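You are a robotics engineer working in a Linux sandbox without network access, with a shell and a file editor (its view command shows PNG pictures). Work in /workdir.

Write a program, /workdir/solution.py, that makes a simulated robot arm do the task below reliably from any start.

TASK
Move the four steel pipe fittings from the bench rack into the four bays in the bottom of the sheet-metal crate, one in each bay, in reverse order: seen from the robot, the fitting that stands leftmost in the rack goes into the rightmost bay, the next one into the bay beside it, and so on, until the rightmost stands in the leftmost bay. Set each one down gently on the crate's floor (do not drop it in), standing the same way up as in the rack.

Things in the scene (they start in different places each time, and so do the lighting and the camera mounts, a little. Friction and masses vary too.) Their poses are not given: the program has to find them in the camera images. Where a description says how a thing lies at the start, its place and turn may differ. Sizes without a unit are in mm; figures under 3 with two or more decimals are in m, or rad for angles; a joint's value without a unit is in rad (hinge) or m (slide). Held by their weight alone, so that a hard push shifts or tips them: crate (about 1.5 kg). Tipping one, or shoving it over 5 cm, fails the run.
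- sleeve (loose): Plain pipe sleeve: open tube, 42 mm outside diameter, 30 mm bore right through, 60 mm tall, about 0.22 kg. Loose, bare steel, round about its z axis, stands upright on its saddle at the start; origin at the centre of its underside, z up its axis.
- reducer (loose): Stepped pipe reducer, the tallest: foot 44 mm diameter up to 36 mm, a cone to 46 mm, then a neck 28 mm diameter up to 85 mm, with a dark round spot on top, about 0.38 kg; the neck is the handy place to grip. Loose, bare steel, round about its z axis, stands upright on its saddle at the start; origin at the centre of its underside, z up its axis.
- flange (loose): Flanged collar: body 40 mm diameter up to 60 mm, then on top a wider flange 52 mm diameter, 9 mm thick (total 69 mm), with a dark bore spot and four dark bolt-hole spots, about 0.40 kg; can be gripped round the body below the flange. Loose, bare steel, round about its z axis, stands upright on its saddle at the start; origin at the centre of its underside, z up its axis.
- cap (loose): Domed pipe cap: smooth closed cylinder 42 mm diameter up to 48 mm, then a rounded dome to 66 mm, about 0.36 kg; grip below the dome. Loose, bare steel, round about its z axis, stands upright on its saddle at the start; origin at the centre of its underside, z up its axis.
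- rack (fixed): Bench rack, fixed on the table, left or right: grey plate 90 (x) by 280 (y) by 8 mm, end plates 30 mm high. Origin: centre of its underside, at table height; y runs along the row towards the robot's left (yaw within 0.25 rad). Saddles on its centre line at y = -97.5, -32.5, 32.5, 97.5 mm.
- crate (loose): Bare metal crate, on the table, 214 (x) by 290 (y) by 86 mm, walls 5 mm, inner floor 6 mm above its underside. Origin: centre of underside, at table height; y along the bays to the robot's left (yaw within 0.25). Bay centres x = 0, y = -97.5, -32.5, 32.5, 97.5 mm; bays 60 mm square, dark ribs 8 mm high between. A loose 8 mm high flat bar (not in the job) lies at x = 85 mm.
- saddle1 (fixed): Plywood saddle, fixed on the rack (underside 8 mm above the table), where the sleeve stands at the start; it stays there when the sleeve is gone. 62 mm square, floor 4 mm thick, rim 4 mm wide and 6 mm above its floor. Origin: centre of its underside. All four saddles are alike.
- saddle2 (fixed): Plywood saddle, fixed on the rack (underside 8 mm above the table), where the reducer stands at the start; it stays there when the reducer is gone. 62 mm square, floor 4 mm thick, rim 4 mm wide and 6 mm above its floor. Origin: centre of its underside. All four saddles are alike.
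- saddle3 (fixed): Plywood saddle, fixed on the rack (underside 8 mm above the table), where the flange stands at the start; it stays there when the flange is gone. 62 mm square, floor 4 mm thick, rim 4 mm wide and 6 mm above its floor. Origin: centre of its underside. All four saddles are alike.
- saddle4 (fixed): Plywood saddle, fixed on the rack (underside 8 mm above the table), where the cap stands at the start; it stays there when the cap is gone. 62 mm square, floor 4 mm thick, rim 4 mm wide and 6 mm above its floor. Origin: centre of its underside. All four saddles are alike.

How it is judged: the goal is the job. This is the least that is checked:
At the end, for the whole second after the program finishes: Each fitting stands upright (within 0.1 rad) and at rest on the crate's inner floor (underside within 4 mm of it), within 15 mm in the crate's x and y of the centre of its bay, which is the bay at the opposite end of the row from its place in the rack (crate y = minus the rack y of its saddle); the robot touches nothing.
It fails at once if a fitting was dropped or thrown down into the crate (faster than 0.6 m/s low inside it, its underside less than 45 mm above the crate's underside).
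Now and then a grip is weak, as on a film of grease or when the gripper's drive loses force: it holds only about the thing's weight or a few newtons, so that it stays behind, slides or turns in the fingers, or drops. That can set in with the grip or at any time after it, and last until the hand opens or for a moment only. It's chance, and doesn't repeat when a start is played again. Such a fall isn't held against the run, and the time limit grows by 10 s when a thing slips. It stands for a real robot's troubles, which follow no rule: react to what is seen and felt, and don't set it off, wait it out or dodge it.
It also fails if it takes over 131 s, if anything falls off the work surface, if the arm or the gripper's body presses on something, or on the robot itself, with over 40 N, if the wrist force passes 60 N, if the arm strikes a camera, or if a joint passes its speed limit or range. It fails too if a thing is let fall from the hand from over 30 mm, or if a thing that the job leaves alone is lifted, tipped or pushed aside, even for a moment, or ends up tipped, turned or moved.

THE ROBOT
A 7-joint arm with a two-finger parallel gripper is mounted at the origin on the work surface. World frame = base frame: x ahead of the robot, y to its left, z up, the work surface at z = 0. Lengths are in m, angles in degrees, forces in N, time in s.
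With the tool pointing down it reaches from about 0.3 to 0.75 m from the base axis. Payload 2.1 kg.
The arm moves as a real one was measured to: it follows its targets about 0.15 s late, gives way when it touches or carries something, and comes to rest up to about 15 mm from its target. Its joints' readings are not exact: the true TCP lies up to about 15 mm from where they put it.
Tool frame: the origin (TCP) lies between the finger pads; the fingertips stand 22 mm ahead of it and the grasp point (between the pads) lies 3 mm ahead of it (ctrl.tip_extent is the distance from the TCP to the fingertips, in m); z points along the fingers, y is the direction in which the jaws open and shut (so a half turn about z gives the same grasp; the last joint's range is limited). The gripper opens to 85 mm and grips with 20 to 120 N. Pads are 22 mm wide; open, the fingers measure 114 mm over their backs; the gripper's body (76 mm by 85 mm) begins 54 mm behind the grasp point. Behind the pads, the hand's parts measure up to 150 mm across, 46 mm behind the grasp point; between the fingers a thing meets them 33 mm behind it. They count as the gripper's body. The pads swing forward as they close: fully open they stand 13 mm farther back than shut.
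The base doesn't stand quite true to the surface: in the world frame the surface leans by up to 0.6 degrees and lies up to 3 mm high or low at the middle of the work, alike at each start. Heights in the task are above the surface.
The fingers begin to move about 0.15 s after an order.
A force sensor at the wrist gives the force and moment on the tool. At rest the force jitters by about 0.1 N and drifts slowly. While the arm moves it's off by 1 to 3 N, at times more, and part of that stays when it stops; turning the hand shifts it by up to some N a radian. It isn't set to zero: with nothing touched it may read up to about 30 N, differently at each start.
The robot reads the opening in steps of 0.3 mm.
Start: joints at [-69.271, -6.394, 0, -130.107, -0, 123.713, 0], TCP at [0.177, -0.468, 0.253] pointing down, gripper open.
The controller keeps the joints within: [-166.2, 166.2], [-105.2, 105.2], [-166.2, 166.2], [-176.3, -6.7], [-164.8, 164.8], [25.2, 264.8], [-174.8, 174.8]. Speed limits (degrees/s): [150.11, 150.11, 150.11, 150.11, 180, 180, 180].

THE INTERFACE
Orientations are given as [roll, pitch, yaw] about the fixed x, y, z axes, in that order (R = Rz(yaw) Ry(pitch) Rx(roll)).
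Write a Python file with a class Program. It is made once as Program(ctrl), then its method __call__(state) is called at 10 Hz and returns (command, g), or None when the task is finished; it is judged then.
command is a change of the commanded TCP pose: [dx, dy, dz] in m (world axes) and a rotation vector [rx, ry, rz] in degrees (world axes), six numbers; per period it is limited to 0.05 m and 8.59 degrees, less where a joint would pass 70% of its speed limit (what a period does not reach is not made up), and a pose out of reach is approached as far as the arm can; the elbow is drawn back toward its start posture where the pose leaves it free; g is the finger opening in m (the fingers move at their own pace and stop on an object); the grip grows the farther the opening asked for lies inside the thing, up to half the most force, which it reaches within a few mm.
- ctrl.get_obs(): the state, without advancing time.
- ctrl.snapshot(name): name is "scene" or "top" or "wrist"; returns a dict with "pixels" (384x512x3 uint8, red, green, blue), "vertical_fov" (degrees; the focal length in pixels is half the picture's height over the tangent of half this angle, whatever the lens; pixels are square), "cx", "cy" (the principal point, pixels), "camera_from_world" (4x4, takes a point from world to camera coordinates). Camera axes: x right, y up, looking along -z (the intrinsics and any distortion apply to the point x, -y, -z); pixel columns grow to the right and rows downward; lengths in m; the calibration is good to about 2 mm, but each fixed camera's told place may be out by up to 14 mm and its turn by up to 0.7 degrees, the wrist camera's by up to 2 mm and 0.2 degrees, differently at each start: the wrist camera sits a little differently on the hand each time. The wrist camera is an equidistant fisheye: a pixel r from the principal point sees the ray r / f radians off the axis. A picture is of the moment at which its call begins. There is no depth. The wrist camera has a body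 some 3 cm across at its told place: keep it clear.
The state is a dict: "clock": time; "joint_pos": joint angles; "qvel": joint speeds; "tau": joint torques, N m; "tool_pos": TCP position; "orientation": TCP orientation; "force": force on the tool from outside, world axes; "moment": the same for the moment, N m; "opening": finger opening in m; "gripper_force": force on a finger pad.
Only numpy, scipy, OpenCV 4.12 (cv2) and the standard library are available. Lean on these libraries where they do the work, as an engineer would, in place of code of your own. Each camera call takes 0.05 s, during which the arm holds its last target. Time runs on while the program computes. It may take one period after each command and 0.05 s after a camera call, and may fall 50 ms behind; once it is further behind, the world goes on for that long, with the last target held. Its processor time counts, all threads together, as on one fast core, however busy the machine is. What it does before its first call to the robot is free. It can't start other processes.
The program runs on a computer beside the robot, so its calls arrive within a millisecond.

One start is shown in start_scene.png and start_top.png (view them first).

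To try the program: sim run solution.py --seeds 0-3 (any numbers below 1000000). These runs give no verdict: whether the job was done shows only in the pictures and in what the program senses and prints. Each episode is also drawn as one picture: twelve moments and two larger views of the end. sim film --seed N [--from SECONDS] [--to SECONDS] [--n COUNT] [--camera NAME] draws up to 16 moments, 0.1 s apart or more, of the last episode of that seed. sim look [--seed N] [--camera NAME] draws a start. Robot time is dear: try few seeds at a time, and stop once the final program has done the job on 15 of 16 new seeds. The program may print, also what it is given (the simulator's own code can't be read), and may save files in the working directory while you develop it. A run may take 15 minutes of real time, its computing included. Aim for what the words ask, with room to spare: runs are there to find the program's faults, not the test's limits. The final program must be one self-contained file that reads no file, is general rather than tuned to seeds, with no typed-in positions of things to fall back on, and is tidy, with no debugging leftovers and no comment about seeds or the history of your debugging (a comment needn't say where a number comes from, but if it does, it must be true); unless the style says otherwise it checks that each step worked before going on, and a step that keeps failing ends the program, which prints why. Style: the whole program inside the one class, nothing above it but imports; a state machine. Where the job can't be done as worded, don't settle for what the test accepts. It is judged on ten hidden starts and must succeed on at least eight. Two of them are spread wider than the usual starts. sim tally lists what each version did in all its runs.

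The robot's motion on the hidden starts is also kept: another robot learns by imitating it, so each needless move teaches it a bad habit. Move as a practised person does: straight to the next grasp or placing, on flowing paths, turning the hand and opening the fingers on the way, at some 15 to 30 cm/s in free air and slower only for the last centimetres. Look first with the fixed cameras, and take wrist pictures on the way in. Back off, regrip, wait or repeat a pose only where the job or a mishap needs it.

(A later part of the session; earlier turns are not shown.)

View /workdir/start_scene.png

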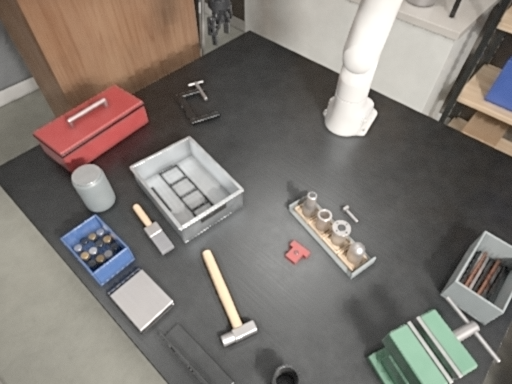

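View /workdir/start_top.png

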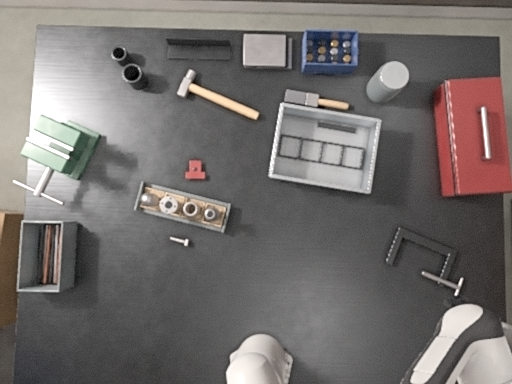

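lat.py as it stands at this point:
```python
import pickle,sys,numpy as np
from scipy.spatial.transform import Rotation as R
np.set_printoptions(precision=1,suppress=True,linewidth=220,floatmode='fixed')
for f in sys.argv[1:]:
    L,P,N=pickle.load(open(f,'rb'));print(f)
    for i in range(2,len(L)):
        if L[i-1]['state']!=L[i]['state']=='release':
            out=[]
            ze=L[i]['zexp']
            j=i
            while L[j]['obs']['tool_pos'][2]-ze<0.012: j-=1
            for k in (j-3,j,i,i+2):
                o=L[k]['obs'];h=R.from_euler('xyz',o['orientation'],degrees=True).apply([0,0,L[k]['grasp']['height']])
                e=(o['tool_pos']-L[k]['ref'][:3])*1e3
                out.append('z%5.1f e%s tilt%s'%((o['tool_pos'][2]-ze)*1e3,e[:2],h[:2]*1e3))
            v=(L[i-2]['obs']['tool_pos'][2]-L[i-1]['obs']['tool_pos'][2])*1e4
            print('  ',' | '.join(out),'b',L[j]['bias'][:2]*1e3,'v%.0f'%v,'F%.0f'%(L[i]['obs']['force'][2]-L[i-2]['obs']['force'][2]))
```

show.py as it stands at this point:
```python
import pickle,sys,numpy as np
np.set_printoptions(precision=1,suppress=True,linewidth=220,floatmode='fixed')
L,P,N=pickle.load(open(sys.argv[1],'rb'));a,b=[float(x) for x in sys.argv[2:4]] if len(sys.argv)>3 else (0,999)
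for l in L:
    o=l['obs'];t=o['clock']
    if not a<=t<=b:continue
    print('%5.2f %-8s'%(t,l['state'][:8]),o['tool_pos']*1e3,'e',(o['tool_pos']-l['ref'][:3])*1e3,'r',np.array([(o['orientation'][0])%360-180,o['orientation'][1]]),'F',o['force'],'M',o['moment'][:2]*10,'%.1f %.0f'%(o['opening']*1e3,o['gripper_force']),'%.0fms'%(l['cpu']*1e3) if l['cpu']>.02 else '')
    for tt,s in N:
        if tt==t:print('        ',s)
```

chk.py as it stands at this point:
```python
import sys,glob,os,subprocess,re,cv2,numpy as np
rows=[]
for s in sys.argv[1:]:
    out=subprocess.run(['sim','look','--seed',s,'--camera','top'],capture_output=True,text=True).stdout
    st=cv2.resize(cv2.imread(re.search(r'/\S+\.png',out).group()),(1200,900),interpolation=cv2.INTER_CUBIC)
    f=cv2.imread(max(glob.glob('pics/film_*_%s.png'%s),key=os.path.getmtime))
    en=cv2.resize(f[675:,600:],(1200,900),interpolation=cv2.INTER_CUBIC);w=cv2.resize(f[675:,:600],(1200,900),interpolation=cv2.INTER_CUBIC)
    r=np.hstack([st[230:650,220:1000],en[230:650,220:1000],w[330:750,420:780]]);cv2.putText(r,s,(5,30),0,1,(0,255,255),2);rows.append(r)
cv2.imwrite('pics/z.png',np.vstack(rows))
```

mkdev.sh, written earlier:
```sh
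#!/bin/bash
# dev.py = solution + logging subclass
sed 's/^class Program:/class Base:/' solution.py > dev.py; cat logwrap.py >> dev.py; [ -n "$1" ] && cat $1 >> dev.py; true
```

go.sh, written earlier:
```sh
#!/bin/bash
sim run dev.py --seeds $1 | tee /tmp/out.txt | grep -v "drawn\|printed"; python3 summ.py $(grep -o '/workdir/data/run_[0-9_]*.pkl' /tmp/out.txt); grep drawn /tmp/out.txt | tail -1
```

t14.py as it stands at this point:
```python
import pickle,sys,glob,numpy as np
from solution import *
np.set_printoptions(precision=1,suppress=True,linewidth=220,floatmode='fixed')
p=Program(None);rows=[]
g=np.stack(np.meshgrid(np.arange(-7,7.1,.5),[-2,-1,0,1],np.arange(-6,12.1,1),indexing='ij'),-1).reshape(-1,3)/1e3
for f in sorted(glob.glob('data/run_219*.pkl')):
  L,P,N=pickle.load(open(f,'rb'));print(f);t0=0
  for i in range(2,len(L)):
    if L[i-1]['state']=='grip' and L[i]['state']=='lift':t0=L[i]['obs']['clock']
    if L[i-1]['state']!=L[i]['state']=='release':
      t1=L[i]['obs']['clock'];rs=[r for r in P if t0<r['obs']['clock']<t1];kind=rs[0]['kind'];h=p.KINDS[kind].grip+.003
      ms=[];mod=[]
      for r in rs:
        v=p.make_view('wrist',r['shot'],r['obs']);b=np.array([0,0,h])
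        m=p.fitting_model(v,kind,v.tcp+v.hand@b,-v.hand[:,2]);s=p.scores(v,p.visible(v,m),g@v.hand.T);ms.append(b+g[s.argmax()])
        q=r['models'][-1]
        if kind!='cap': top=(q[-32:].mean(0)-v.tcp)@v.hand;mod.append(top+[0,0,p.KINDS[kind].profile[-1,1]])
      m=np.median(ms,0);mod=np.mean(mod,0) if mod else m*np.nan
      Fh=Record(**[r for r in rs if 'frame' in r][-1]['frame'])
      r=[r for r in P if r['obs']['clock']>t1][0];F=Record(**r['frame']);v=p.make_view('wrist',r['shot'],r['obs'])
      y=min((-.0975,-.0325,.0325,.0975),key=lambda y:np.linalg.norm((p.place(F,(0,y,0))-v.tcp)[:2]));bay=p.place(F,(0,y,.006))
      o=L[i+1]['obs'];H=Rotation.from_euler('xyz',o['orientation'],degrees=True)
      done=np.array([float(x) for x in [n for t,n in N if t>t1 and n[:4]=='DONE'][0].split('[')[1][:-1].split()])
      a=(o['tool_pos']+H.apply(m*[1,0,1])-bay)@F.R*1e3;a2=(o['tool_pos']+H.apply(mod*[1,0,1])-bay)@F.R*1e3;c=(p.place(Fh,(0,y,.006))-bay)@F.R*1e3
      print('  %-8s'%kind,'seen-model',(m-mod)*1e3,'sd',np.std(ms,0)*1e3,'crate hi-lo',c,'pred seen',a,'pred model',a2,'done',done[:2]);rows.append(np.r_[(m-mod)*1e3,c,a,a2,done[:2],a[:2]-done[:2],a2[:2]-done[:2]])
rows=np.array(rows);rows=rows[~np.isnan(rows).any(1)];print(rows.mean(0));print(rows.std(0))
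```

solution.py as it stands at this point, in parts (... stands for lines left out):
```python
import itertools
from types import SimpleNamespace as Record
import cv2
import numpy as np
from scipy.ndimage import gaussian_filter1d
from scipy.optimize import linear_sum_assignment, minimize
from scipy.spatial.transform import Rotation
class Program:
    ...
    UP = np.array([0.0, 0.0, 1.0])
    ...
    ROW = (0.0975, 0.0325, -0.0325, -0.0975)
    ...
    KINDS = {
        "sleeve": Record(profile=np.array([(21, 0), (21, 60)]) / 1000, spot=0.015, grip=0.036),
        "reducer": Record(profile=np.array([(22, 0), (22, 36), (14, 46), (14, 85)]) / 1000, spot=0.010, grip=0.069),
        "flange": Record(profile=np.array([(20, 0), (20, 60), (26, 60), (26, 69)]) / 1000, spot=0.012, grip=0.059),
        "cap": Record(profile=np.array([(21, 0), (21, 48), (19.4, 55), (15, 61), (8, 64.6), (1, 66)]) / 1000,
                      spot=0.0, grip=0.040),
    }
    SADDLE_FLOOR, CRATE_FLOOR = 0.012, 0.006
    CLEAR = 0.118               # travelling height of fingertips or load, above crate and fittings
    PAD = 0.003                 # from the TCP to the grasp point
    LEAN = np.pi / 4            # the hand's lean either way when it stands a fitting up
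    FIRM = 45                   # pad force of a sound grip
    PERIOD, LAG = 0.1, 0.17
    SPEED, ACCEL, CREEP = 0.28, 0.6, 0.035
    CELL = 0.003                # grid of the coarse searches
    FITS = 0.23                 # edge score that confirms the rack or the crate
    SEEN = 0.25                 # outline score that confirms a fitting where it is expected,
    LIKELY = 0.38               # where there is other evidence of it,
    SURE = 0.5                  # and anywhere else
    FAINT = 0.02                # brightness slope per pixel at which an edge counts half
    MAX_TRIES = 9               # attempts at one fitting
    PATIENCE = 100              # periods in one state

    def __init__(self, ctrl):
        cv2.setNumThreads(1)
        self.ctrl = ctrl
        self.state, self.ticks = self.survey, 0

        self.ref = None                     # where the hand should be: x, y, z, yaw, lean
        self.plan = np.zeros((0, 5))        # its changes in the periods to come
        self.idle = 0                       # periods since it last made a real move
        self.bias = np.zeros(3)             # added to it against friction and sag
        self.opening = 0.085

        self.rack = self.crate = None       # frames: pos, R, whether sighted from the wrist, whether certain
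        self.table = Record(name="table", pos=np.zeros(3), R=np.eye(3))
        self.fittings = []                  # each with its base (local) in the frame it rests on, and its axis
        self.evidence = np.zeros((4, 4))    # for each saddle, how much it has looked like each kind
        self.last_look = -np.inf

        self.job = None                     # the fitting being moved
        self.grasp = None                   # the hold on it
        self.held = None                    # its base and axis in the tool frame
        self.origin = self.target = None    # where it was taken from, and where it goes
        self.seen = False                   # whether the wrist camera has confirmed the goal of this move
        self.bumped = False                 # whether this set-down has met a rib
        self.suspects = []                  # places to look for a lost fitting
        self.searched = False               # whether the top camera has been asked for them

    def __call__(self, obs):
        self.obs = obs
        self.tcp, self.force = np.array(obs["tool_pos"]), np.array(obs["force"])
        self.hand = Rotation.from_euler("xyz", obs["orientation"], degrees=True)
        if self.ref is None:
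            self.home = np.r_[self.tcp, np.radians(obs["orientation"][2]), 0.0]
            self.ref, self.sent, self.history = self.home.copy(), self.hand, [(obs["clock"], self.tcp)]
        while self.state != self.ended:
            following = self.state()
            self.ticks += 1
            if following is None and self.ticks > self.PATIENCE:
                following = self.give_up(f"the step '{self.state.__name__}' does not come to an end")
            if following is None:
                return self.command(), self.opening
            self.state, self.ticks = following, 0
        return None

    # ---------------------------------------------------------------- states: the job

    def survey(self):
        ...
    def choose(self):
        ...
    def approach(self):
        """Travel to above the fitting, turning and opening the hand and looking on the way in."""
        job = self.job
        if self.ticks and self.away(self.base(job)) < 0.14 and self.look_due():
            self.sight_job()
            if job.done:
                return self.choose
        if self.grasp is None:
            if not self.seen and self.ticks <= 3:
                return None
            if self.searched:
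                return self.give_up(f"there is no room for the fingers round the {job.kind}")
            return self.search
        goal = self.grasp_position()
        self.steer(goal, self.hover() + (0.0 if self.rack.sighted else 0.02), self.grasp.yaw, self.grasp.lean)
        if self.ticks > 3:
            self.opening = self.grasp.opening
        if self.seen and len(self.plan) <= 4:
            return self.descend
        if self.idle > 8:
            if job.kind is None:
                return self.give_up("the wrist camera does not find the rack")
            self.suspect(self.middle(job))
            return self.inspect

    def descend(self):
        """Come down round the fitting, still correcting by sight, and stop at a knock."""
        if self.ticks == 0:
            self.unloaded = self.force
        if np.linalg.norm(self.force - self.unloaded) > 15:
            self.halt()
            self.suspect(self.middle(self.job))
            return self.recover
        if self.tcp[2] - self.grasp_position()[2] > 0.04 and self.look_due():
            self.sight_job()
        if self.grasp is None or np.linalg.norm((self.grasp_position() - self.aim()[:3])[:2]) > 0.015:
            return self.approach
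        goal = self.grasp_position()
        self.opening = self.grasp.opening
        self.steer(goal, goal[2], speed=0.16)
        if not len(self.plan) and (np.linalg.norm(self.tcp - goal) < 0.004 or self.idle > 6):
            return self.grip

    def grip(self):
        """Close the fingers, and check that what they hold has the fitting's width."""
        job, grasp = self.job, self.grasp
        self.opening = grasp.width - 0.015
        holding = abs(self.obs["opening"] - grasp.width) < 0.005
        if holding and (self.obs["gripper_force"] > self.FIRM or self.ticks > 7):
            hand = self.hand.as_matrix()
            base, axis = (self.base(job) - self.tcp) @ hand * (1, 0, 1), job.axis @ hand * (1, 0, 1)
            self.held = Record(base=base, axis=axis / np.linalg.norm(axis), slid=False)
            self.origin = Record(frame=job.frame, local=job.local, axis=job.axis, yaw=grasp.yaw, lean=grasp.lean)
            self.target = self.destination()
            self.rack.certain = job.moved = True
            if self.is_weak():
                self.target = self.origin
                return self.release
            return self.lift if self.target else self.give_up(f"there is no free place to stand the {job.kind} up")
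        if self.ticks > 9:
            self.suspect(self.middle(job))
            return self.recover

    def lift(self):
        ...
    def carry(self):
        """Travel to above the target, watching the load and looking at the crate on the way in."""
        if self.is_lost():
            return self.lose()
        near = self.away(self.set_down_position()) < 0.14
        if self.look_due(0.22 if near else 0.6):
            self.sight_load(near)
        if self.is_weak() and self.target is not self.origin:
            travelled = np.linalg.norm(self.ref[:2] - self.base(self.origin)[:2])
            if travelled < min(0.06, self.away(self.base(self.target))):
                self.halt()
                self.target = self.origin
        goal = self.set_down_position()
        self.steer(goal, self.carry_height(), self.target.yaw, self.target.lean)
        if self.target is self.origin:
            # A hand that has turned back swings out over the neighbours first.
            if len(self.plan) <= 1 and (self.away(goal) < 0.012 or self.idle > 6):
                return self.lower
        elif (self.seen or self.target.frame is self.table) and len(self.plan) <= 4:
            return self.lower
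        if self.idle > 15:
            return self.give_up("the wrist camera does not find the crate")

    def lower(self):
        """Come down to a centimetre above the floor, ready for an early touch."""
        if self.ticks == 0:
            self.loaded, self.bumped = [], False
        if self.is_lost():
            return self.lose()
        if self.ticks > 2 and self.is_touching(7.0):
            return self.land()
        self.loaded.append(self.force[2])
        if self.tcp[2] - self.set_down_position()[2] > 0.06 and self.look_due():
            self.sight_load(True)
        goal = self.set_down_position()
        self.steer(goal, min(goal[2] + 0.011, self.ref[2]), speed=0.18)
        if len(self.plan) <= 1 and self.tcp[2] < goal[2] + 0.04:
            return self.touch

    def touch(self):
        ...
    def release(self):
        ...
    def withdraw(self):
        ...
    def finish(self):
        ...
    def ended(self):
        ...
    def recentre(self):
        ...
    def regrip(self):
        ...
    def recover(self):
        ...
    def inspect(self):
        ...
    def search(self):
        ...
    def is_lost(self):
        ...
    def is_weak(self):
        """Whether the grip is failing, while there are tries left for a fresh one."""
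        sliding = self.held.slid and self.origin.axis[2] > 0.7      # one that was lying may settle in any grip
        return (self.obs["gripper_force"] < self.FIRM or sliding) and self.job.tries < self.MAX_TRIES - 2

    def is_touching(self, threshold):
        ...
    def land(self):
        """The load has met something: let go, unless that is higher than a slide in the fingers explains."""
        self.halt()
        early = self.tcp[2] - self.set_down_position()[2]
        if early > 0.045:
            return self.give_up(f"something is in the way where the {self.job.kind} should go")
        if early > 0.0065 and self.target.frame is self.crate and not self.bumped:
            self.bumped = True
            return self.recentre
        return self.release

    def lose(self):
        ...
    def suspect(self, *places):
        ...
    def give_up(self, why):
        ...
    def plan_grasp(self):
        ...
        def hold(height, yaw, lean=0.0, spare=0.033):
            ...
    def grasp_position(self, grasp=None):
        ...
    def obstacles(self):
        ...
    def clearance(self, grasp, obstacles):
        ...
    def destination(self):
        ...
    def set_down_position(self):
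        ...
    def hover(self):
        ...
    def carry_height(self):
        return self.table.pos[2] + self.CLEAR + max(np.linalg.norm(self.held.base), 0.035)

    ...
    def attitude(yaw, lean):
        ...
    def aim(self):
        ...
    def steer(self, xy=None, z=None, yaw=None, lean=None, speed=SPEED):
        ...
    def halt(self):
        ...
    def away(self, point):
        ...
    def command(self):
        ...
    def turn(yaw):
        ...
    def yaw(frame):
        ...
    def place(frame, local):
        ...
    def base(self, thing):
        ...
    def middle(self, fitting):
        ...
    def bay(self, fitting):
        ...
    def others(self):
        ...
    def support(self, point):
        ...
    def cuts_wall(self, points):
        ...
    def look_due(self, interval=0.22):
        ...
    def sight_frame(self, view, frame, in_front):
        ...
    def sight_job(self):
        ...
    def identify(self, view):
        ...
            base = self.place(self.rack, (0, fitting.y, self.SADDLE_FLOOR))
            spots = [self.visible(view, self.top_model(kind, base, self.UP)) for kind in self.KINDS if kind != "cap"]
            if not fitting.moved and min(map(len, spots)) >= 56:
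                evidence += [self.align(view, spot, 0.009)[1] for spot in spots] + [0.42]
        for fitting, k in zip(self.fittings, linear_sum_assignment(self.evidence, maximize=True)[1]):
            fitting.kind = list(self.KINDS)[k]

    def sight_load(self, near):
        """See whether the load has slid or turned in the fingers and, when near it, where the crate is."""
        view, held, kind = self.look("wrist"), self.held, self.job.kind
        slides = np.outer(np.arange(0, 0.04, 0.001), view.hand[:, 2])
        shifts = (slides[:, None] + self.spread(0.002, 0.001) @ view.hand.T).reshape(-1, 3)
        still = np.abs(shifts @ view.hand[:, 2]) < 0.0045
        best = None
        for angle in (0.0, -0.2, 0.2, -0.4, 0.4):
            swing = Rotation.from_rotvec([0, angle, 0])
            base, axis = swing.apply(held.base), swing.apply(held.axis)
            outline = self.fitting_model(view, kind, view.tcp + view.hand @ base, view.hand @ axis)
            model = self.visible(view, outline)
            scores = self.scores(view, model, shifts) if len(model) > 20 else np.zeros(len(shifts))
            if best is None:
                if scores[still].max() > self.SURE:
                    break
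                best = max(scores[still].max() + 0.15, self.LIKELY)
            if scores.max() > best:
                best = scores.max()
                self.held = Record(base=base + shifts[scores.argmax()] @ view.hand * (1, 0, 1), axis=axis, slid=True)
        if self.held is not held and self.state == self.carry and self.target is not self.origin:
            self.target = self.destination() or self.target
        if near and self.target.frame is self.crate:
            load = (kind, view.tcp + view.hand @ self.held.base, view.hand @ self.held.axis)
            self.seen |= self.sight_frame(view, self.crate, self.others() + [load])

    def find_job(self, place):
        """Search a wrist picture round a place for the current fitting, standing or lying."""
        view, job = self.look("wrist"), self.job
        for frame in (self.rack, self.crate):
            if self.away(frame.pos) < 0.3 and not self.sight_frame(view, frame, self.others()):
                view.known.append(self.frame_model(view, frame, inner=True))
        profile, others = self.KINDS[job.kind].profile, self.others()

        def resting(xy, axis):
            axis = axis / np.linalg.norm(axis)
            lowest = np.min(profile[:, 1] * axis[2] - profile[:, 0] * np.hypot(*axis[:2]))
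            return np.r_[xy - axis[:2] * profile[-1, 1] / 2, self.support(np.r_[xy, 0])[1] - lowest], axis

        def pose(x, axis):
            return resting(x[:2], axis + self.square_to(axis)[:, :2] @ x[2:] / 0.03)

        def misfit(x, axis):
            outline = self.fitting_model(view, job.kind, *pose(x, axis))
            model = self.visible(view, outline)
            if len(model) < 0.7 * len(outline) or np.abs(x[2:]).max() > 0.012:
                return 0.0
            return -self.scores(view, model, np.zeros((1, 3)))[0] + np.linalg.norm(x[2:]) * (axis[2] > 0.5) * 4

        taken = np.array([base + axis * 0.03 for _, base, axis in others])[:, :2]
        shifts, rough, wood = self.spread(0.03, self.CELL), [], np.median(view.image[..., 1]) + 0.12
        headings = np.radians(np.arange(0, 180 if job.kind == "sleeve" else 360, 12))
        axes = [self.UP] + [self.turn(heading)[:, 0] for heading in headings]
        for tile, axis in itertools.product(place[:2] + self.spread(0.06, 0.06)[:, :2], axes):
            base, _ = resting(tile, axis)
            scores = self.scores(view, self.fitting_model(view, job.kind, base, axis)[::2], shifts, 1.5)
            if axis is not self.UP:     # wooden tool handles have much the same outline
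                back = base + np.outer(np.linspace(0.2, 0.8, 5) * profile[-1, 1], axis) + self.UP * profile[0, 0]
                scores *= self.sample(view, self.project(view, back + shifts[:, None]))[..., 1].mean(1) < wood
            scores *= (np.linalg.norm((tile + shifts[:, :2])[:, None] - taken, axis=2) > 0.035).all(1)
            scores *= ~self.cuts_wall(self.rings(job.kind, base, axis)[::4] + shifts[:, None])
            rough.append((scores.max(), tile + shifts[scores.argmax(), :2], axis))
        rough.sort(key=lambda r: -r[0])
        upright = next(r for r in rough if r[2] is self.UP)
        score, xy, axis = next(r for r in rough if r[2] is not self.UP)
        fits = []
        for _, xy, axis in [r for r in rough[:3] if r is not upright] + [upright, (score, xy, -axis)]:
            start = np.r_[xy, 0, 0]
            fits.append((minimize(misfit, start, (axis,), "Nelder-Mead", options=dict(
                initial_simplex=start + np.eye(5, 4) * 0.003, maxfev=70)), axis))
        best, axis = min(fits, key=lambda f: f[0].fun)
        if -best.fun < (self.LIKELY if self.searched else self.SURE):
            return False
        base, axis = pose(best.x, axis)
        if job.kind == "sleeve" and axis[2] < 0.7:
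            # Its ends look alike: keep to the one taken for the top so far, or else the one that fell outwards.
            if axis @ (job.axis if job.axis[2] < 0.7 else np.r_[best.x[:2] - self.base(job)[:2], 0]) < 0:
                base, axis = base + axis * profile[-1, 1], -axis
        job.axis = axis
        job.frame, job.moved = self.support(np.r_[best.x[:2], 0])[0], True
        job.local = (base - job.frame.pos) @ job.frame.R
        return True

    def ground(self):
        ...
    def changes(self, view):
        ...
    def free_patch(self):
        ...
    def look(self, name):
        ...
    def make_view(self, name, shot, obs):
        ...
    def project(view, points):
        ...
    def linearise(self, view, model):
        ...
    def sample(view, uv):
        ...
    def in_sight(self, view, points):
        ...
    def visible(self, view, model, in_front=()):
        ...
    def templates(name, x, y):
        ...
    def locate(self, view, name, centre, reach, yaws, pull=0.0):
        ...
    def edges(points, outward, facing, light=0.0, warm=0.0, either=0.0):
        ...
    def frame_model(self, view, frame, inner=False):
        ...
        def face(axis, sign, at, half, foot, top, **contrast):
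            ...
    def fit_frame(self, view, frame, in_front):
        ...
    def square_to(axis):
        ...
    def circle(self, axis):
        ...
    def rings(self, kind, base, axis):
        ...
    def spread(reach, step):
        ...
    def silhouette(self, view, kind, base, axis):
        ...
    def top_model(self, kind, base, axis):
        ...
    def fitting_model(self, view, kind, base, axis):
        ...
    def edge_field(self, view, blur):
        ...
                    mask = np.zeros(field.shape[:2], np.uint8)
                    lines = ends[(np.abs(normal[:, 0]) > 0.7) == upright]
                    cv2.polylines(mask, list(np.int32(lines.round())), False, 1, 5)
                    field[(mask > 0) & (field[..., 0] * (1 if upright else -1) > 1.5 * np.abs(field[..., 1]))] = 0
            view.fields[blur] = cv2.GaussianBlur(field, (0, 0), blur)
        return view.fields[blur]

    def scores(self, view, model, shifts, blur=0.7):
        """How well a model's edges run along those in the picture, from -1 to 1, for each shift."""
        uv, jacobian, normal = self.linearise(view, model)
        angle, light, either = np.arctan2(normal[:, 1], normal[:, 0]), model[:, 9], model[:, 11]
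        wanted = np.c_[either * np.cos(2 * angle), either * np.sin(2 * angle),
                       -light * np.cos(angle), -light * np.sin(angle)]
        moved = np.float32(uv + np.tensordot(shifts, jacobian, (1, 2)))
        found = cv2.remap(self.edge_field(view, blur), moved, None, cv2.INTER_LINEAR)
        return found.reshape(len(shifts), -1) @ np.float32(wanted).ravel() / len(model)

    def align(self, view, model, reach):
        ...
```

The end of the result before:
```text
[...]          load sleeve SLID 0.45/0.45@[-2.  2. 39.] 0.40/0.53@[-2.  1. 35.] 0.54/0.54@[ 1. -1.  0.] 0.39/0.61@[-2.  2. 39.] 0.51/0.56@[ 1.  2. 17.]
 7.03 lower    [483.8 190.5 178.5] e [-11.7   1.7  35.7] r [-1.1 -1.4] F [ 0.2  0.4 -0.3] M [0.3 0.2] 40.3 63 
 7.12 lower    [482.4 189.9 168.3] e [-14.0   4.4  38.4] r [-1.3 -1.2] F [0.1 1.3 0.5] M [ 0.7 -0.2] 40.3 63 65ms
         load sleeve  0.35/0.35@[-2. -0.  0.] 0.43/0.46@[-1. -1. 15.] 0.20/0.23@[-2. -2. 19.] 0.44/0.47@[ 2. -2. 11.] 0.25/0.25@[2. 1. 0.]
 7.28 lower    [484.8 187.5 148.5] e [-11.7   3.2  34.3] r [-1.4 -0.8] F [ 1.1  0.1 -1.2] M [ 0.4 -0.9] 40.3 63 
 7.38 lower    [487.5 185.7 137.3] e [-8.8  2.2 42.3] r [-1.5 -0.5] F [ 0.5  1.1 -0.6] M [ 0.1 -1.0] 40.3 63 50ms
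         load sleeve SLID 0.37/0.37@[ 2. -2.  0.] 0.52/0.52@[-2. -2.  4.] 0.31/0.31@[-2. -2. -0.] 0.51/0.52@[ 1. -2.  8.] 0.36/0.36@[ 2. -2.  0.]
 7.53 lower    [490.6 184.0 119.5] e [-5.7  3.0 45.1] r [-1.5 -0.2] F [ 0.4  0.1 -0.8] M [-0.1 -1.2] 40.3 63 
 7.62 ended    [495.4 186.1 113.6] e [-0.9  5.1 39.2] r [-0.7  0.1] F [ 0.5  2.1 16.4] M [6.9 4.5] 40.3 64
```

```bash
cd /workdir && python3 - <<'E'
s=open('solution.py').read()
def rep(a,b):
    global s
    assert s.count(a)==1,a
    s=s.replace(a,b)
i=s.index('    def sight_load(');j=s.index('    def find_job(')
s=s[:i]+'''    def sight_load(self, near):
        """See whether the load has slid or turned in the fingers and, when near it, where the crate is."""
        view, held = self.look("wrist"), self.held
        scores = self.load_scores(view, held.base, held.axis, 40)
        unmoved = scores[:self.PLAY].max()
        needed = max(unmoved + 0.15, self.LIKELY)
        if self.origin.axis[2] > 0.7:       # held above its centre of mass, an upright load hangs plumb
            if scores.max() > needed:
                held.slide = 0.001 * scores.argmax()
        elif unmoved < self.SURE:
            for angle in (-0.2, 0.2, -0.4, 0.4):
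                base, axis = Rotation.from_rotvec([0, angle, 0]).apply([held.base, held.axis])
                score = self.load_scores(view, base, axis, self.PLAY).max()
                if score > needed:
                    needed, self.held = score, Record(base=base, axis=axis, slide=0.0)
            if self.held is not held and self.state == self.carry and self.target is not self.origin:
                self.target = self.destination() or self.target
        if near and self.target.frame is self.crate:
            base = view.tcp + view.hand @ (self.held.base + (0, 0, self.held.slide))
            load = (self.job.kind, base, view.hand @ self.held.axis)
            self.seen |= self.sight_frame(view, self.crate, self.others() + [load])

    def load_scores(self, view, base, axis, count):
        """How well the load fits the picture at a pose in the tool frame, and at each mm farther out."""
        outline = self.fitting_model(view, self.job.kind, view.tcp + view.hand @ base, view.hand @ axis)
        model = self.visible(view, outline)
        if len(model) <= 20:
            return np.zeros(count)
        shifts = np.outer(np.arange(count), (0, 0, 0.001))[:, None] + self.spread(0.002, 0.001)
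        return self.scores(view, model, shifts.reshape(-1, 3) @ view.hand.T).reshape(count, -1).max(1)

'''+s[j:]
rep('''    FAINT = 0.02 ''','''    PLAY = 9                    # mm along the fingers within which the load counts as unmoved
    FAINT = 0.02 ''')
rep('# its base and axis in the tool frame','# its base and axis in the tool frame, and how far it seems to have slid')
rep('axis=axis / np.linalg.norm(axis), slid=False)','axis=axis / np.linalg.norm(axis), slide=0.0)')
rep('''        sliding = self.held.slid and self.origin.axis[2] > 0.7      # one that was lying may settle in any grip
        return (self.obs["gripper_force"] < self.FIRM or sliding) and self.job.tries < self.MAX_TRIES - 2
''','''        return (self.obs["gripper_force"] < self.FIRM or self.held.slide > 0) and self.job.tries < self.MAX_TRIES - 2
''')
rep('''        goal = self.set_down_position()
        self.steer(goal, min(goal[2] + 0.011, self.ref[2]), speed=0.18)
''','''        goal = self.set_down_position() + self.UP * self.held.slide
        self.steer(goal, min(goal[2] + 0.011, self.ref[2]), speed=0.18)
''')
rep('''        if early > 0.0065 and self.target''','''        if early > 0.0065 + self.held.slide and self.target''')
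rep('''self.CLEAR + max(np.linalg.norm(self.held.base), 0.035)''','''self.CLEAR + max(np.linalg.norm(self.held.base), 0.035) + self.held.slide''')
open('solution.py','w').write(s)
s=open('logwrap.py').read()
i=s.index('    def scores(');j=s.index('    def find_job(')
s=s[:i]+'''    def load_scores(s, *a):
        r=super().load_scores(*a); s.inload.append('%.2f/%.2f@%d'%(r[:9].max(), r.max(), r.argmax())); return r
    def sight_load(s, near):
        s.inload=[]; h=s.held; super().sight_load(near); s.note('load', s.job.kind, 'SLID' if s.held is not h or h.slide else '', *s.inload)
        v=s.V; v.rec['models'].append(s.fitting_model(v,s.job.kind,v.tcp+v.hand@s.held.base,v.hand@s.held.axis)[:,:3])
'''+s[j:]
open('logwrap.py','w').write(s)
E
cat > t19.py <<'E'
import pickle,sys,glob,collections,numpy as np
from solution import *
np.set_printoptions(precision=2,suppress=True,linewidth=220,floatmode='fixed')
p=Program(None);G=collections.defaultdict(list)
for f in sorted(glob.glob('data/run_219*.pkl')+glob.glob('data/run_22*.pkl')):
  L,P,N=pickle.load(open(f,'rb'));tl=min([t for t,n in N if n[:4]=='DROP' and 'fake' not in n]+[999])
  base=None
  for r in P:
    if r['state'] not in('carry','lower'): base=None;continue
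    if r['obs']['clock']>tl-.1 or r['obs']['gripper_force']<45:continue
    v=p.make_view('wrist',r['shot'],r['obs']);k=r['kind'];p.job=Record(kind=k)
    if base is None:
        base=np.array([0,0,p.KINDS[k].grip+.003])
        if k!='cap' and '7256' not in f:base=((r['models'][-1][-32:].mean(0)-v.tcp)@v.hand+[0,0,p.KINDS[k].profile[-1,1]])*(1,0,1)
        elif '7256' in f: base[2]-=.004
    s=p.load_scores(v,base,-p.UP,40);s2=p.load_scores(v,base-(0,0,.015),-p.UP,40)
    G[k].append((s[:9].max(),s[9:].max()-s[:9].max(),s2.max()>max(s2[:9].max()+.15,.38),s2.argmax()))
    if G[k][-1][1]>.05:print(f[-8:-4],r['obs']['clock'],k,np.array(G[k][-1]),s.argmax())
for k,g in G.items():g=np.array(g);print(k,len(g),'unmoved min/med',g[:,0].min().round(2),np.median(g[:,0]).round(2),'rival margin max',g[:,1].max().round(2),'15mm slide detected',g[:,2].mean().round(2),'at',np.percentile(g[g[:,2]>0,3],[5,50,95]))
E
python3 t19.py
```

```text
6966 8.8167 cap [ 0.46  0.08  0.00 29.00] 19
cap 89 unmoved min/med 0.33 0.61 rival margin max 0.08 15mm slide detected 0.06 at [20.40 22.00 24.80]
flange 80 unmoved min/med 0.58 0.7 rival margin max -0.29 15mm slide detected 1.0 at [14.00 17.00 18.00]
reducer 85 unmoved min/med 0.58 0.69 rival margin max -0.21 15mm slide detected 1.0 at [15.00 16.00 17.00]
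sleeve 87 unmoved min/med 0.42 0.56 rival margin max -0.05 15mm slide detected 0.51 at [16.00 18.00 20.00]
```

```bash
cd /workdir && ./mkdev.sh /tmp/ex.py; ./go.sh 114; F=$(grep -o '/workdir/data/run_[0-9_]*.pkl' /tmp/out.txt); python3 lat.py $F; python3 show.py $F 5.2 10.5 | cut -c1-150 | grep -v "load \|fit "; sim tally | tail -2
```

```text
seed 114: ran (51.66 s, 0.06 s of it while the program computed)
  peaks (forces smoothed over 0.04 s; joint_speed as a share of its limit): {'wrist_N': 11.8, 'joint_speed': 0.35}
    All four fittings stand in their bays.
    log /workdir/data/run_222990_7256.pkl
1 run
/workdir/data/run_222990_7256.pkl 50.4 s
   appro@0.0 desce@3.1 grip@4.2 lift@4.6 carry@5.1 lower@6.3 touch@7.3 relea@7.9 regri@8.2 desce@8.4 grip@9.2 lift@9.6 carry@10.1 lower@12.5 touch@13.4 relea@14.1 withd@14.4 appro@15.0 desce@17.0 grip@18.2 lift@18.6 carry@19.1 lower@20.0 touch@21.0 relea@21.7 regri@22.0 desce@22.2 grip@22.5 lift@22.9 carry@23.4 lower@25.2 touch@26.1 relea@26.7 withd@27.0 appro@27.5 desce@29.0 grip@30.2 lift@30.6 carry@31.1 lower@31.8 touch@32.8 relea@33.5 regri@33.8 desce@34.0 grip@34.2 lift@34.6 carry@35.1 lower@36.5 touch@37.4 relea@38.0 withd@38.3 appro@38.7 desce@39.8 grip@41.0 lift@41.5 carry@42.0 lower@43.2 touch@44.1 relea@44.8 regri@45.1 desce@45.3 grip@45.6 lift@46.1 carry@46.6 lower@47.5 touch@48.4 relea@49.1 withd@49.4 finis@49.9 ended@50.4
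   grip [ 3.5  0.0 -3.9] [ 3.8  1.9 -2.3] [2.4 0.1 1.3] [2.2 0.6 0.8] [ 0.7 -0.3  1.8] [2.1 0.6 0.3] [ 0.9 -0.0  2.2] [1.8 0.0 0.8]  set [-0.1 -0.3  1.0] [1.6 1.1 2.1] [-0.1 -0.1  0.4] [0.4 1.3 1.2] [-0.9 -0.2  0.3] [-0.2  1.0  1.3] [-0.5 -0.6  0.2] [ 0.7 -0.0  0.6]
   DONE sleeve [ 2.9 -3.1 -0. ] DONE cap [ 2.3 -0.1  0. ] DONE reducer [ 1.6 -2.4 -0. ] DONE flange [ 2.3 -1.7 -0. ]
   5.6 DROP fake weak 0.0463320456646193
   19.4 DROP fake weak 0.026509974455456744
   31.3 DROP fake weak 0.011658242948100377
   42.4 DROP fake weak 0.04172069775670614
   min align [(0.39, 'sleeve', 'rack'), (0.46, 'cap', 'crate'), (0.48, 'cap', 'rack')] min fit [0.38, 0.41, 0.42] max cpu 147
seed 114 drawn, picture: /workdir/pics/film_67_114.png
/workdir/data/run_222990_7256.pkl
   z 55.3 e[-8.7 -2.7] tilt[-0.9 -0.1] | z 18.2 e[-4.4 -1.3] tilt[-1.0 -0.1] | z  1.0 e[-0.1 -0.3] tilt[-0.9 -0.2] | z  0.6 e[1.0 0.3] tilt[-0.7 -0.3] b [6.5 2.9] v17 F18
   z 53.4 e[-5.9  4.0] tilt[-1.0 -0.6] | z 16.3 e[-4.3  2.7] tilt[-1.0 -0.6] | z  2.1 e[1.6 1.1] tilt[-0.6 -0.2] | z  1.2 e[1.8 1.0] tilt[-0.5 -0.0] b [ 7.2 -0.1] v11 F8
   z 60.5 e[-8.6 -3.5] tilt[-1.0 -0.7] | z 18.0 e[-5.8 -1.6] tilt[-1.0 -0.3] | z  0.4 e[-0.1 -0.1] tilt[-0.8 -0.3] | z -0.4 e[0.4 0.1] tilt[-0.8 -0.3] b [4.6 2.4] v33 F10
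   z 58.1 e[-8.4  1.5] tilt[-1.2 -0.8] | z 14.4 e[-4.8  2.8] tilt[-1.2 -0.8] | z  1.2 e[0.4 1.3] tilt[-0.9 -0.4] | z  0.8 e[1.6 1.2] tilt[-0.8 -0.3] b [7.6 0.2] v7 F22
   z 56.7 e[-10.2  -2.5] tilt[-1.8 -1.3] | z 18.3 e[-5.2 -1.0] tilt[-1.8 -0.7] | z  0.3 e[-0.9 -0.2] tilt[-1.3 -0.5] | z -0.3 e[-0.0  0.0] tilt[-1.2 -0.5] b [4.0 2.2] v26 F6
   z 57.8 e[-9.6  1.9] tilt[-1.9 -1.5] | z 14.3 e[-5.2  1.5] tilt[-1.9 -1.6] | z  1.3 e[-0.2  1.0] tilt[-1.7 -1.1] | z  0.8 e[1.0 0.6] tilt[-1.4 -1.0] b [7.0 1.0] v7 F13
   z 58.1 e[-11.0  -1.8] tilt[-1.5 -0.7] | z 18.6 e[-6.4 -0.5] tilt[-1.4 -0.4] | z  0.2 e[-0.5 -0.6] tilt[-1.1 -0.2] | z -0.6 e[ 0.2 -0.5] tilt[-1.0 -0.2] b [4.6 1.0] v30 F7
   z 57.6 e[-9.9  0.3] tilt[-1.4 -1.3] | z 14.4 e[-6.0  0.8] tilt[-1.5 -1.5] | z  0.6 e[ 0.7 -0.0] tilt[-1.2 -1.2] | z -0.3 e[0.8 0.1] tilt[-1.1 -1.1] b [6.6 1.5] v25 F7
 5.26 carry    [497.9 265.7 102.8] e [  8.5  16.6 -43.4] r [0.6 0.2] F [ 1.1  1.4 -0.1] M [ 0.2 -0.9] 40.3 62 
 5.36 carry    [495.7 263.0 119.4] e [  3.0  28.0 -34.6] r [ 0.6 -0.1] F [ 0.4  1.7 -0.3] M [1.0 0.1] 40.3 62 
 5.46 carry    [494.2 256.2 133.5] e [ -3.1  40.9 -23.1] r [ 0.6 -0.3] F [-0.1  2.2 -0.6] M [1.4 0.4] 40.3 62 
 5.56 carry    [495.3 243.2 144.7] e [ -4.4  38.2 -11.9] r [ 0.6 -0.5] F [0.1 3.2 0.1] M [1.3 0.1] 40.3 62 
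         DROP fake weak 0.0463320456646193
 5.66 carry    [498.1 224.6 151.0] e [ 0.1 12.6 -5.6] r [ 0.6 -0.8] F [0.1 1.0 1.5] M [ 0.2 -0.2] 40.3 62 42ms
 5.81 carry    [501.0 201.0 152.1] e [  5.7 -22.9  -4.5] r [ 0.4 -0.9] F [ 1.3 -3.1 -0.0] M [-3.1 -0.8] 40.3 62 
 5.91 carry    [499.4 201.5 151.4] e [  7.6 -37.2  -5.2] r [ 0.2 -0.9] F [ 1.3 -3.0 -0.5] M [-2.1 -0.7] 40.3 62 46ms
 6.06 carry    [491.5 220.1 151.5] e [  2.5 -30.5  -5.1] r [ 0.1 -0.6] F [0.8 1.4 0.1] M [ 0.9 -0.2] 40.3 62 
 6.16 carry    [486.8 232.1 152.2] e [ -0.5 -25.5  -4.4] r [ 0.2 -0.5] F [ 0.3  0.0 -0.7] M [ 0.1 -0.0] 40.3 62 47ms
 6.31 lower    [483.1 249.0 155.8] e [ -3.6 -11.0   1.9] r [ 0.7 -0.3] F [ 0.6  2.1 -0.6] M [1.4 0.1] 40.3 62 
 6.41 lower    [482.5 254.9 157.6] e [-4.3 -5.1 11.7] r [ 0.9 -0.3] F [-0.1  0.7 -0.6] M [ 0.7 -0.0] 40.3 62 45ms
 6.56 lower    [482.4 258.2 156.8] e [-4.3 -1.9 24.2] r [ 0.9 -0.2] F [ 0.6  0.6 -0.2] M [ 0.7 -0.2] 40.3 62 
 6.66 lower    [481.8 257.0 152.5] e [-4.8 -3.1 35.9] r [ 0.5 -0.3] F [-0.1  1.3 -0.2] M [ 0.4 -0.5] 40.3 62 44ms
 6.81 lower    [478.8 254.3 138.0] e [-7.8 -5.8 37.3] r [-0.9 -0.5] F [ 0.0  0.3 -1.2] M [-0.2 -0.4] 40.3 62 
 6.91 lower    [478.4 255.2 126.6] e [-8.6 -5.0 41.9] r [-1.2 -0.3] F [ 0.8 -0.6  0.2] M [ 0.1 -0.8] 40.3 62 55ms
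 7.06 lower    [478.9 257.6 105.0] e [-8.7 -2.7 33.6] r [-1.5 -0.0] F [-0.2  0.3 -0.7] M [ 0.3 -0.8] 40.3 62 
 7.16 lower    [479.9 258.4  92.2] e [-7.6 -1.8 28.8] r [-1.5  0.1] F [ 0.0  0.4 -0.1] M [ 0.3 -0.9] 40.3 62 
 7.26 touch    [481.6 258.7  79.6] e [-5.9 -1.6 19.7] r [-1.5  0.1] F [ 1.3  0.1 -0.2] M [ 0.2 -1.0] 40.3 62 
 7.36 touch    [483.1 259.0  68.0] e [-4.4 -1.3 11.6] r [-1.6  0.1] F [ 1.0  1.4 -2.2] M [ 0.0 -0.9] 40.3 62 
 7.46 touch    [484.6 259.6  60.2] e [-2.9 -0.7  7.3] r [-1.6  0.2] F [ 0.9  0.7 -2.1] M [ 0.2 -1.2] 40.3 62 
 7.56 touch    [486.2 260.3  56.7] e [-1.3  0.0  7.3] r [-1.5  0.1] F [ 0.7  0.7 -0.6] M [ 0.2 -1.2] 40.3 62 
 7.66 touch    [487.1 260.6  55.2] e [-0.4  0.3  9.3] r [-1.5  0.0] F [ 0.8  0.5 -0.8] M [ 0.2 -1.0] 40.3 62 
 7.76 touch    [487.5 260.4  53.5] e [-0.0  0.1 11.1] r [-1.4 -0.0] F [ 0.5  0.2 -0.6] M [ 0.1 -0.9] 40.3 62 
 7.86 release  [487.4 260.0  50.8] e [-0.1 -0.3  6.7] r [-1.4 -0.1] F [-4.3  0.7 16.7] M [ 4.0 11.8] 40.3 65 
 7.96 release  [488.4 260.6  50.7] e [0.9 0.3 5.0] r [-1.2 -0.2] F [-0.6  0.3  5.4] M [-0.5  2.5] 40.3 63 
 8.06 release  [488.5 260.5  50.3] e [1.0 0.3 4.5] r [-1.2 -0.3] F [0.6 0.4 1.7] M [ 0.3 -0.6] 46.1 0 
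 8.16 regrip   [488.7 260.0  49.2] e [ 1.2 -0.3  3.4] r [-1.1 -0.4] F [0.8 0.4 1.4] M [ 0.3 -0.7] 60.7 0 
 8.26 regrip   [489.1 259.6  49.0] e [ 1.6 -0.7  3.2] r [-1.1 -0.5] F [0.8 0.6 1.2] M [ 0.3 -0.6] 74.2 0 
 8.36 descend  [489.3 259.5  49.0] e [ 1.8 -1.6  1.3] r [-1.0 -0.5] F [0.8 0.7 1.1] M [ 0.2 -0.7] 74.9 0 73ms
         align sleeve rack regrip [1.7 2.3 0. ] 0.39 98
 8.51 descend  [489.0 259.7  48.2] e [ 1.6 -3.4 -3.9] r [-1.0 -0.7] F [0.7 0.4 1.1] M [ 0.3 -0.6] 74.9 0 
 8.61 descend  [488.9 260.1  48.1] e [ 1.5 -3.7 -5.8] r [-1.0 -0.7] F [0.7 0.2 1.2] M [ 0.3 -0.5] 74.9 0 
 8.71 descend  [489.6 261.8  48.9] e [ 2.1 -2.1 -5.0] r [-0.8 -0.7] F [0.4 0.4 1.3] M [ 0.3 -0.6] 74.9 0 
 8.81 descend  [490.7 264.3  50.3] e [ 3.2  0.5 -3.5] r [-0.6 -0.6] F [0.7 0.8 1.2] M [ 0.5 -0.5] 74.9 0 
 8.91 descend  [491.0 265.6  50.8] e [ 3.6  1.7 -3.0] r [-0.5 -0.6] F [0.9 0.4 1.4] M [ 0.5 -0.6] 74.9 0 
 9.01 descend  [491.0 265.5  50.7] e [ 3.5  1.6 -3.1] r [-0.5 -0.6] F [0.8 0.3 1.4] M [ 0.4 -0.5] 74.9 0 
 9.11 descend  [491.1 265.2  50.7] e [ 3.6  1.4 -3.2] r [-0.6 -0.6] F [0.7 0.4 1.3] M [ 0.3 -0.5] 74.9 0 
 9.21 grip     [491.1 265.1  50.7] e [ 3.7  1.3 -3.2] r [-0.6 -0.6] F [0.9 0.2 1.2] M [ 0.3 -0.5] 74.9 0 
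 9.31 grip     [491.1 265.3  50.9] e [ 3.7  1.5 -3.0] r [-0.5 -0.6] F [0.5 0.5 1.3] M [ 0.4 -0.4] 74.9 0 
 9.41 grip     [491.2 265.6  51.3] e [ 3.8  1.8 -2.5] r [-0.5 -0.6] F [1.0 0.6 1.3] M [ 0.4 -0.5] 69.2 0 
 9.51 grip     [491.3 265.7  51.6] e [ 3.8  1.9 -2.3] r [-0.5 -0.6] F [0.6 0.4 1.3] M [ 0.2 -0.4] 54.9 0 
 9.61 lift     [491.3 265.8  51.7] e [ 3.9  1.9 -4.8] r [-0.4 -0.7] F [-2.2 -0.7 11.8] M [-4.9  7.4] 40.3 60 
 9.71 lift     [491.1 266.0  52.3] e [  3.6   2.1 -12.1] r [-0.4 -0.6] F [ 0.4  0.5 -0.8] M [ 0.5 -0.3] 40.3 62 
 9.81 lift     [491.1 265.6  52.2] e [  3.7   1.7 -25.5] r [-0.4 -0.7] F [ 0.7  0.7 -1.4] M [ 0.4 -0.5] 40.3 62 
 9.91 lift     [491.7 265.6  53.9] e [  4.2   1.8 -42.4] r [-0.3 -0.6] F [-2.1 -0.1 -2.2] M [-0.9  6.9] 40.3 62 
10.01 lift     [492.1 266.6  60.2] e [  4.7   2.8 -55.5] r [-0.1 -0.5] F [ 0.9  1.7 -2.8] M [0.1 0.9] 40.3 62 
10.11 carry    [495.5 267.8  75.7] e [  7.4   6.8 -58.5] r [ 0.6 -0.3] F [ 1.5  1.4 -1.2] M [ 0.5 -0.7] 40.3 62 55ms
10.26 carry    [496.4 266.9 108.3] e [  6.3  14.3 -39.2] r [ 1.0 -0.4] F [0.9 1.1 0.0] M [ 0.3 -0.2] 40.3 62 
10.36 carry    [495.2 264.9 125.7] e [  1.9  26.5 -29.7] r [ 1.0 -0.6] F [ 1.1  0.8 -1.1] M [1.0 0.1] 40.3 62 
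10.46 carry    [494.8 259.1 139.7] e [ -3.1  40.5 -18.4] r [ 0.9 -0.8] F [ 1.1  1.6 -0.6] M [1.5 0.2] 40.3 62 
version 16, dev.py: 1 runs, on seeds 114; peak wrist force 12 N, highest fall 0 mm, largest shift of a thing to be left alone 0 mm
The program as it stands hasn't run.
```

```bash
cd /workdir && python3 - <<'E'
s=open('solution.py').read()
def rep(a,b):
    global s
    assert s.count(a)==1,a
    s=s.replace(a,b)
rep('''            return None
        self.job.tries += 1
        self.seen = False
''','''            return None
        print(f"The grip on the {self.job.kind} was failing; it has been put back.")
        self.job.tries += 1
        self.seen = False
''')
rep('''            self.bumped = True
''','''            print(f"The {self.job.kind} met something above the floor of its bay.")
            self.bumped = True
''')
rep('''self.unloaded) > 15:
''','''self.unloaded) > 15:
            print(f"The hand met something on its way down to the {self.job.kind}.")
''')
rep('''        if self.ticks > 9:
''','''        if self.ticks > 9:
            print(f"The fingers missed the {job.kind}.")
''')
open('solution.py','w').write(s)
E
awk 'length>120{print FNR": "length}' solution.py; grep -n "slid\b\|seed\|debug" solution.py; md5sum solution.py; sim run solution.py --seeds 200-203 | grep -v drawn; python3 chk.py 200 201 202 203
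```

View /workdir/pics/z.png

```text
76:        self.held = None                    # its base and axis in the tool frame, and how far it seems to have slid
616:        """See whether the load has slid or turned in the fingers and, when near it, where the crate is."""
1db1f29c9c0f1d8a7b6290c275b1e958  solution.py
seed 200: ran (34.83 s, 0.08 s of it while the program computed)
  peaks (forces smoothed over 0.04 s; joint_speed as a share of its limit): {'wrist_N': 8.53, 'joint_speed': 0.29}
  printed:
    All four fittings stand in their bays.
seed 201: ran (35.77 s, 0.07 s of it while the program computed)
  peaks (forces smoothed over 0.04 s; joint_speed as a share of its limit): {'wrist_N': 9.72, 'joint_speed': 0.27}
  printed:
    All four fittings stand in their bays.
seed 202: ran (36.48 s, 0.13 s of it while the program computed)
  peaks (forces smoothed over 0.04 s; joint_speed as a share of its limit): {'wrist_N': 10.63, 'joint_speed': 0.26}
  printed:
    All four fittings stand in their bays.
seed 203: ran (32.25 s, 0.15 s of it while the program computed)
  peaks (forces smoothed over 0.04 s; joint_speed as a share of its limit): {'wrist_N': 8.95, 'joint_speed': 0.31}
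  printed:
    All four fittings stand in their bays.
4 run
```

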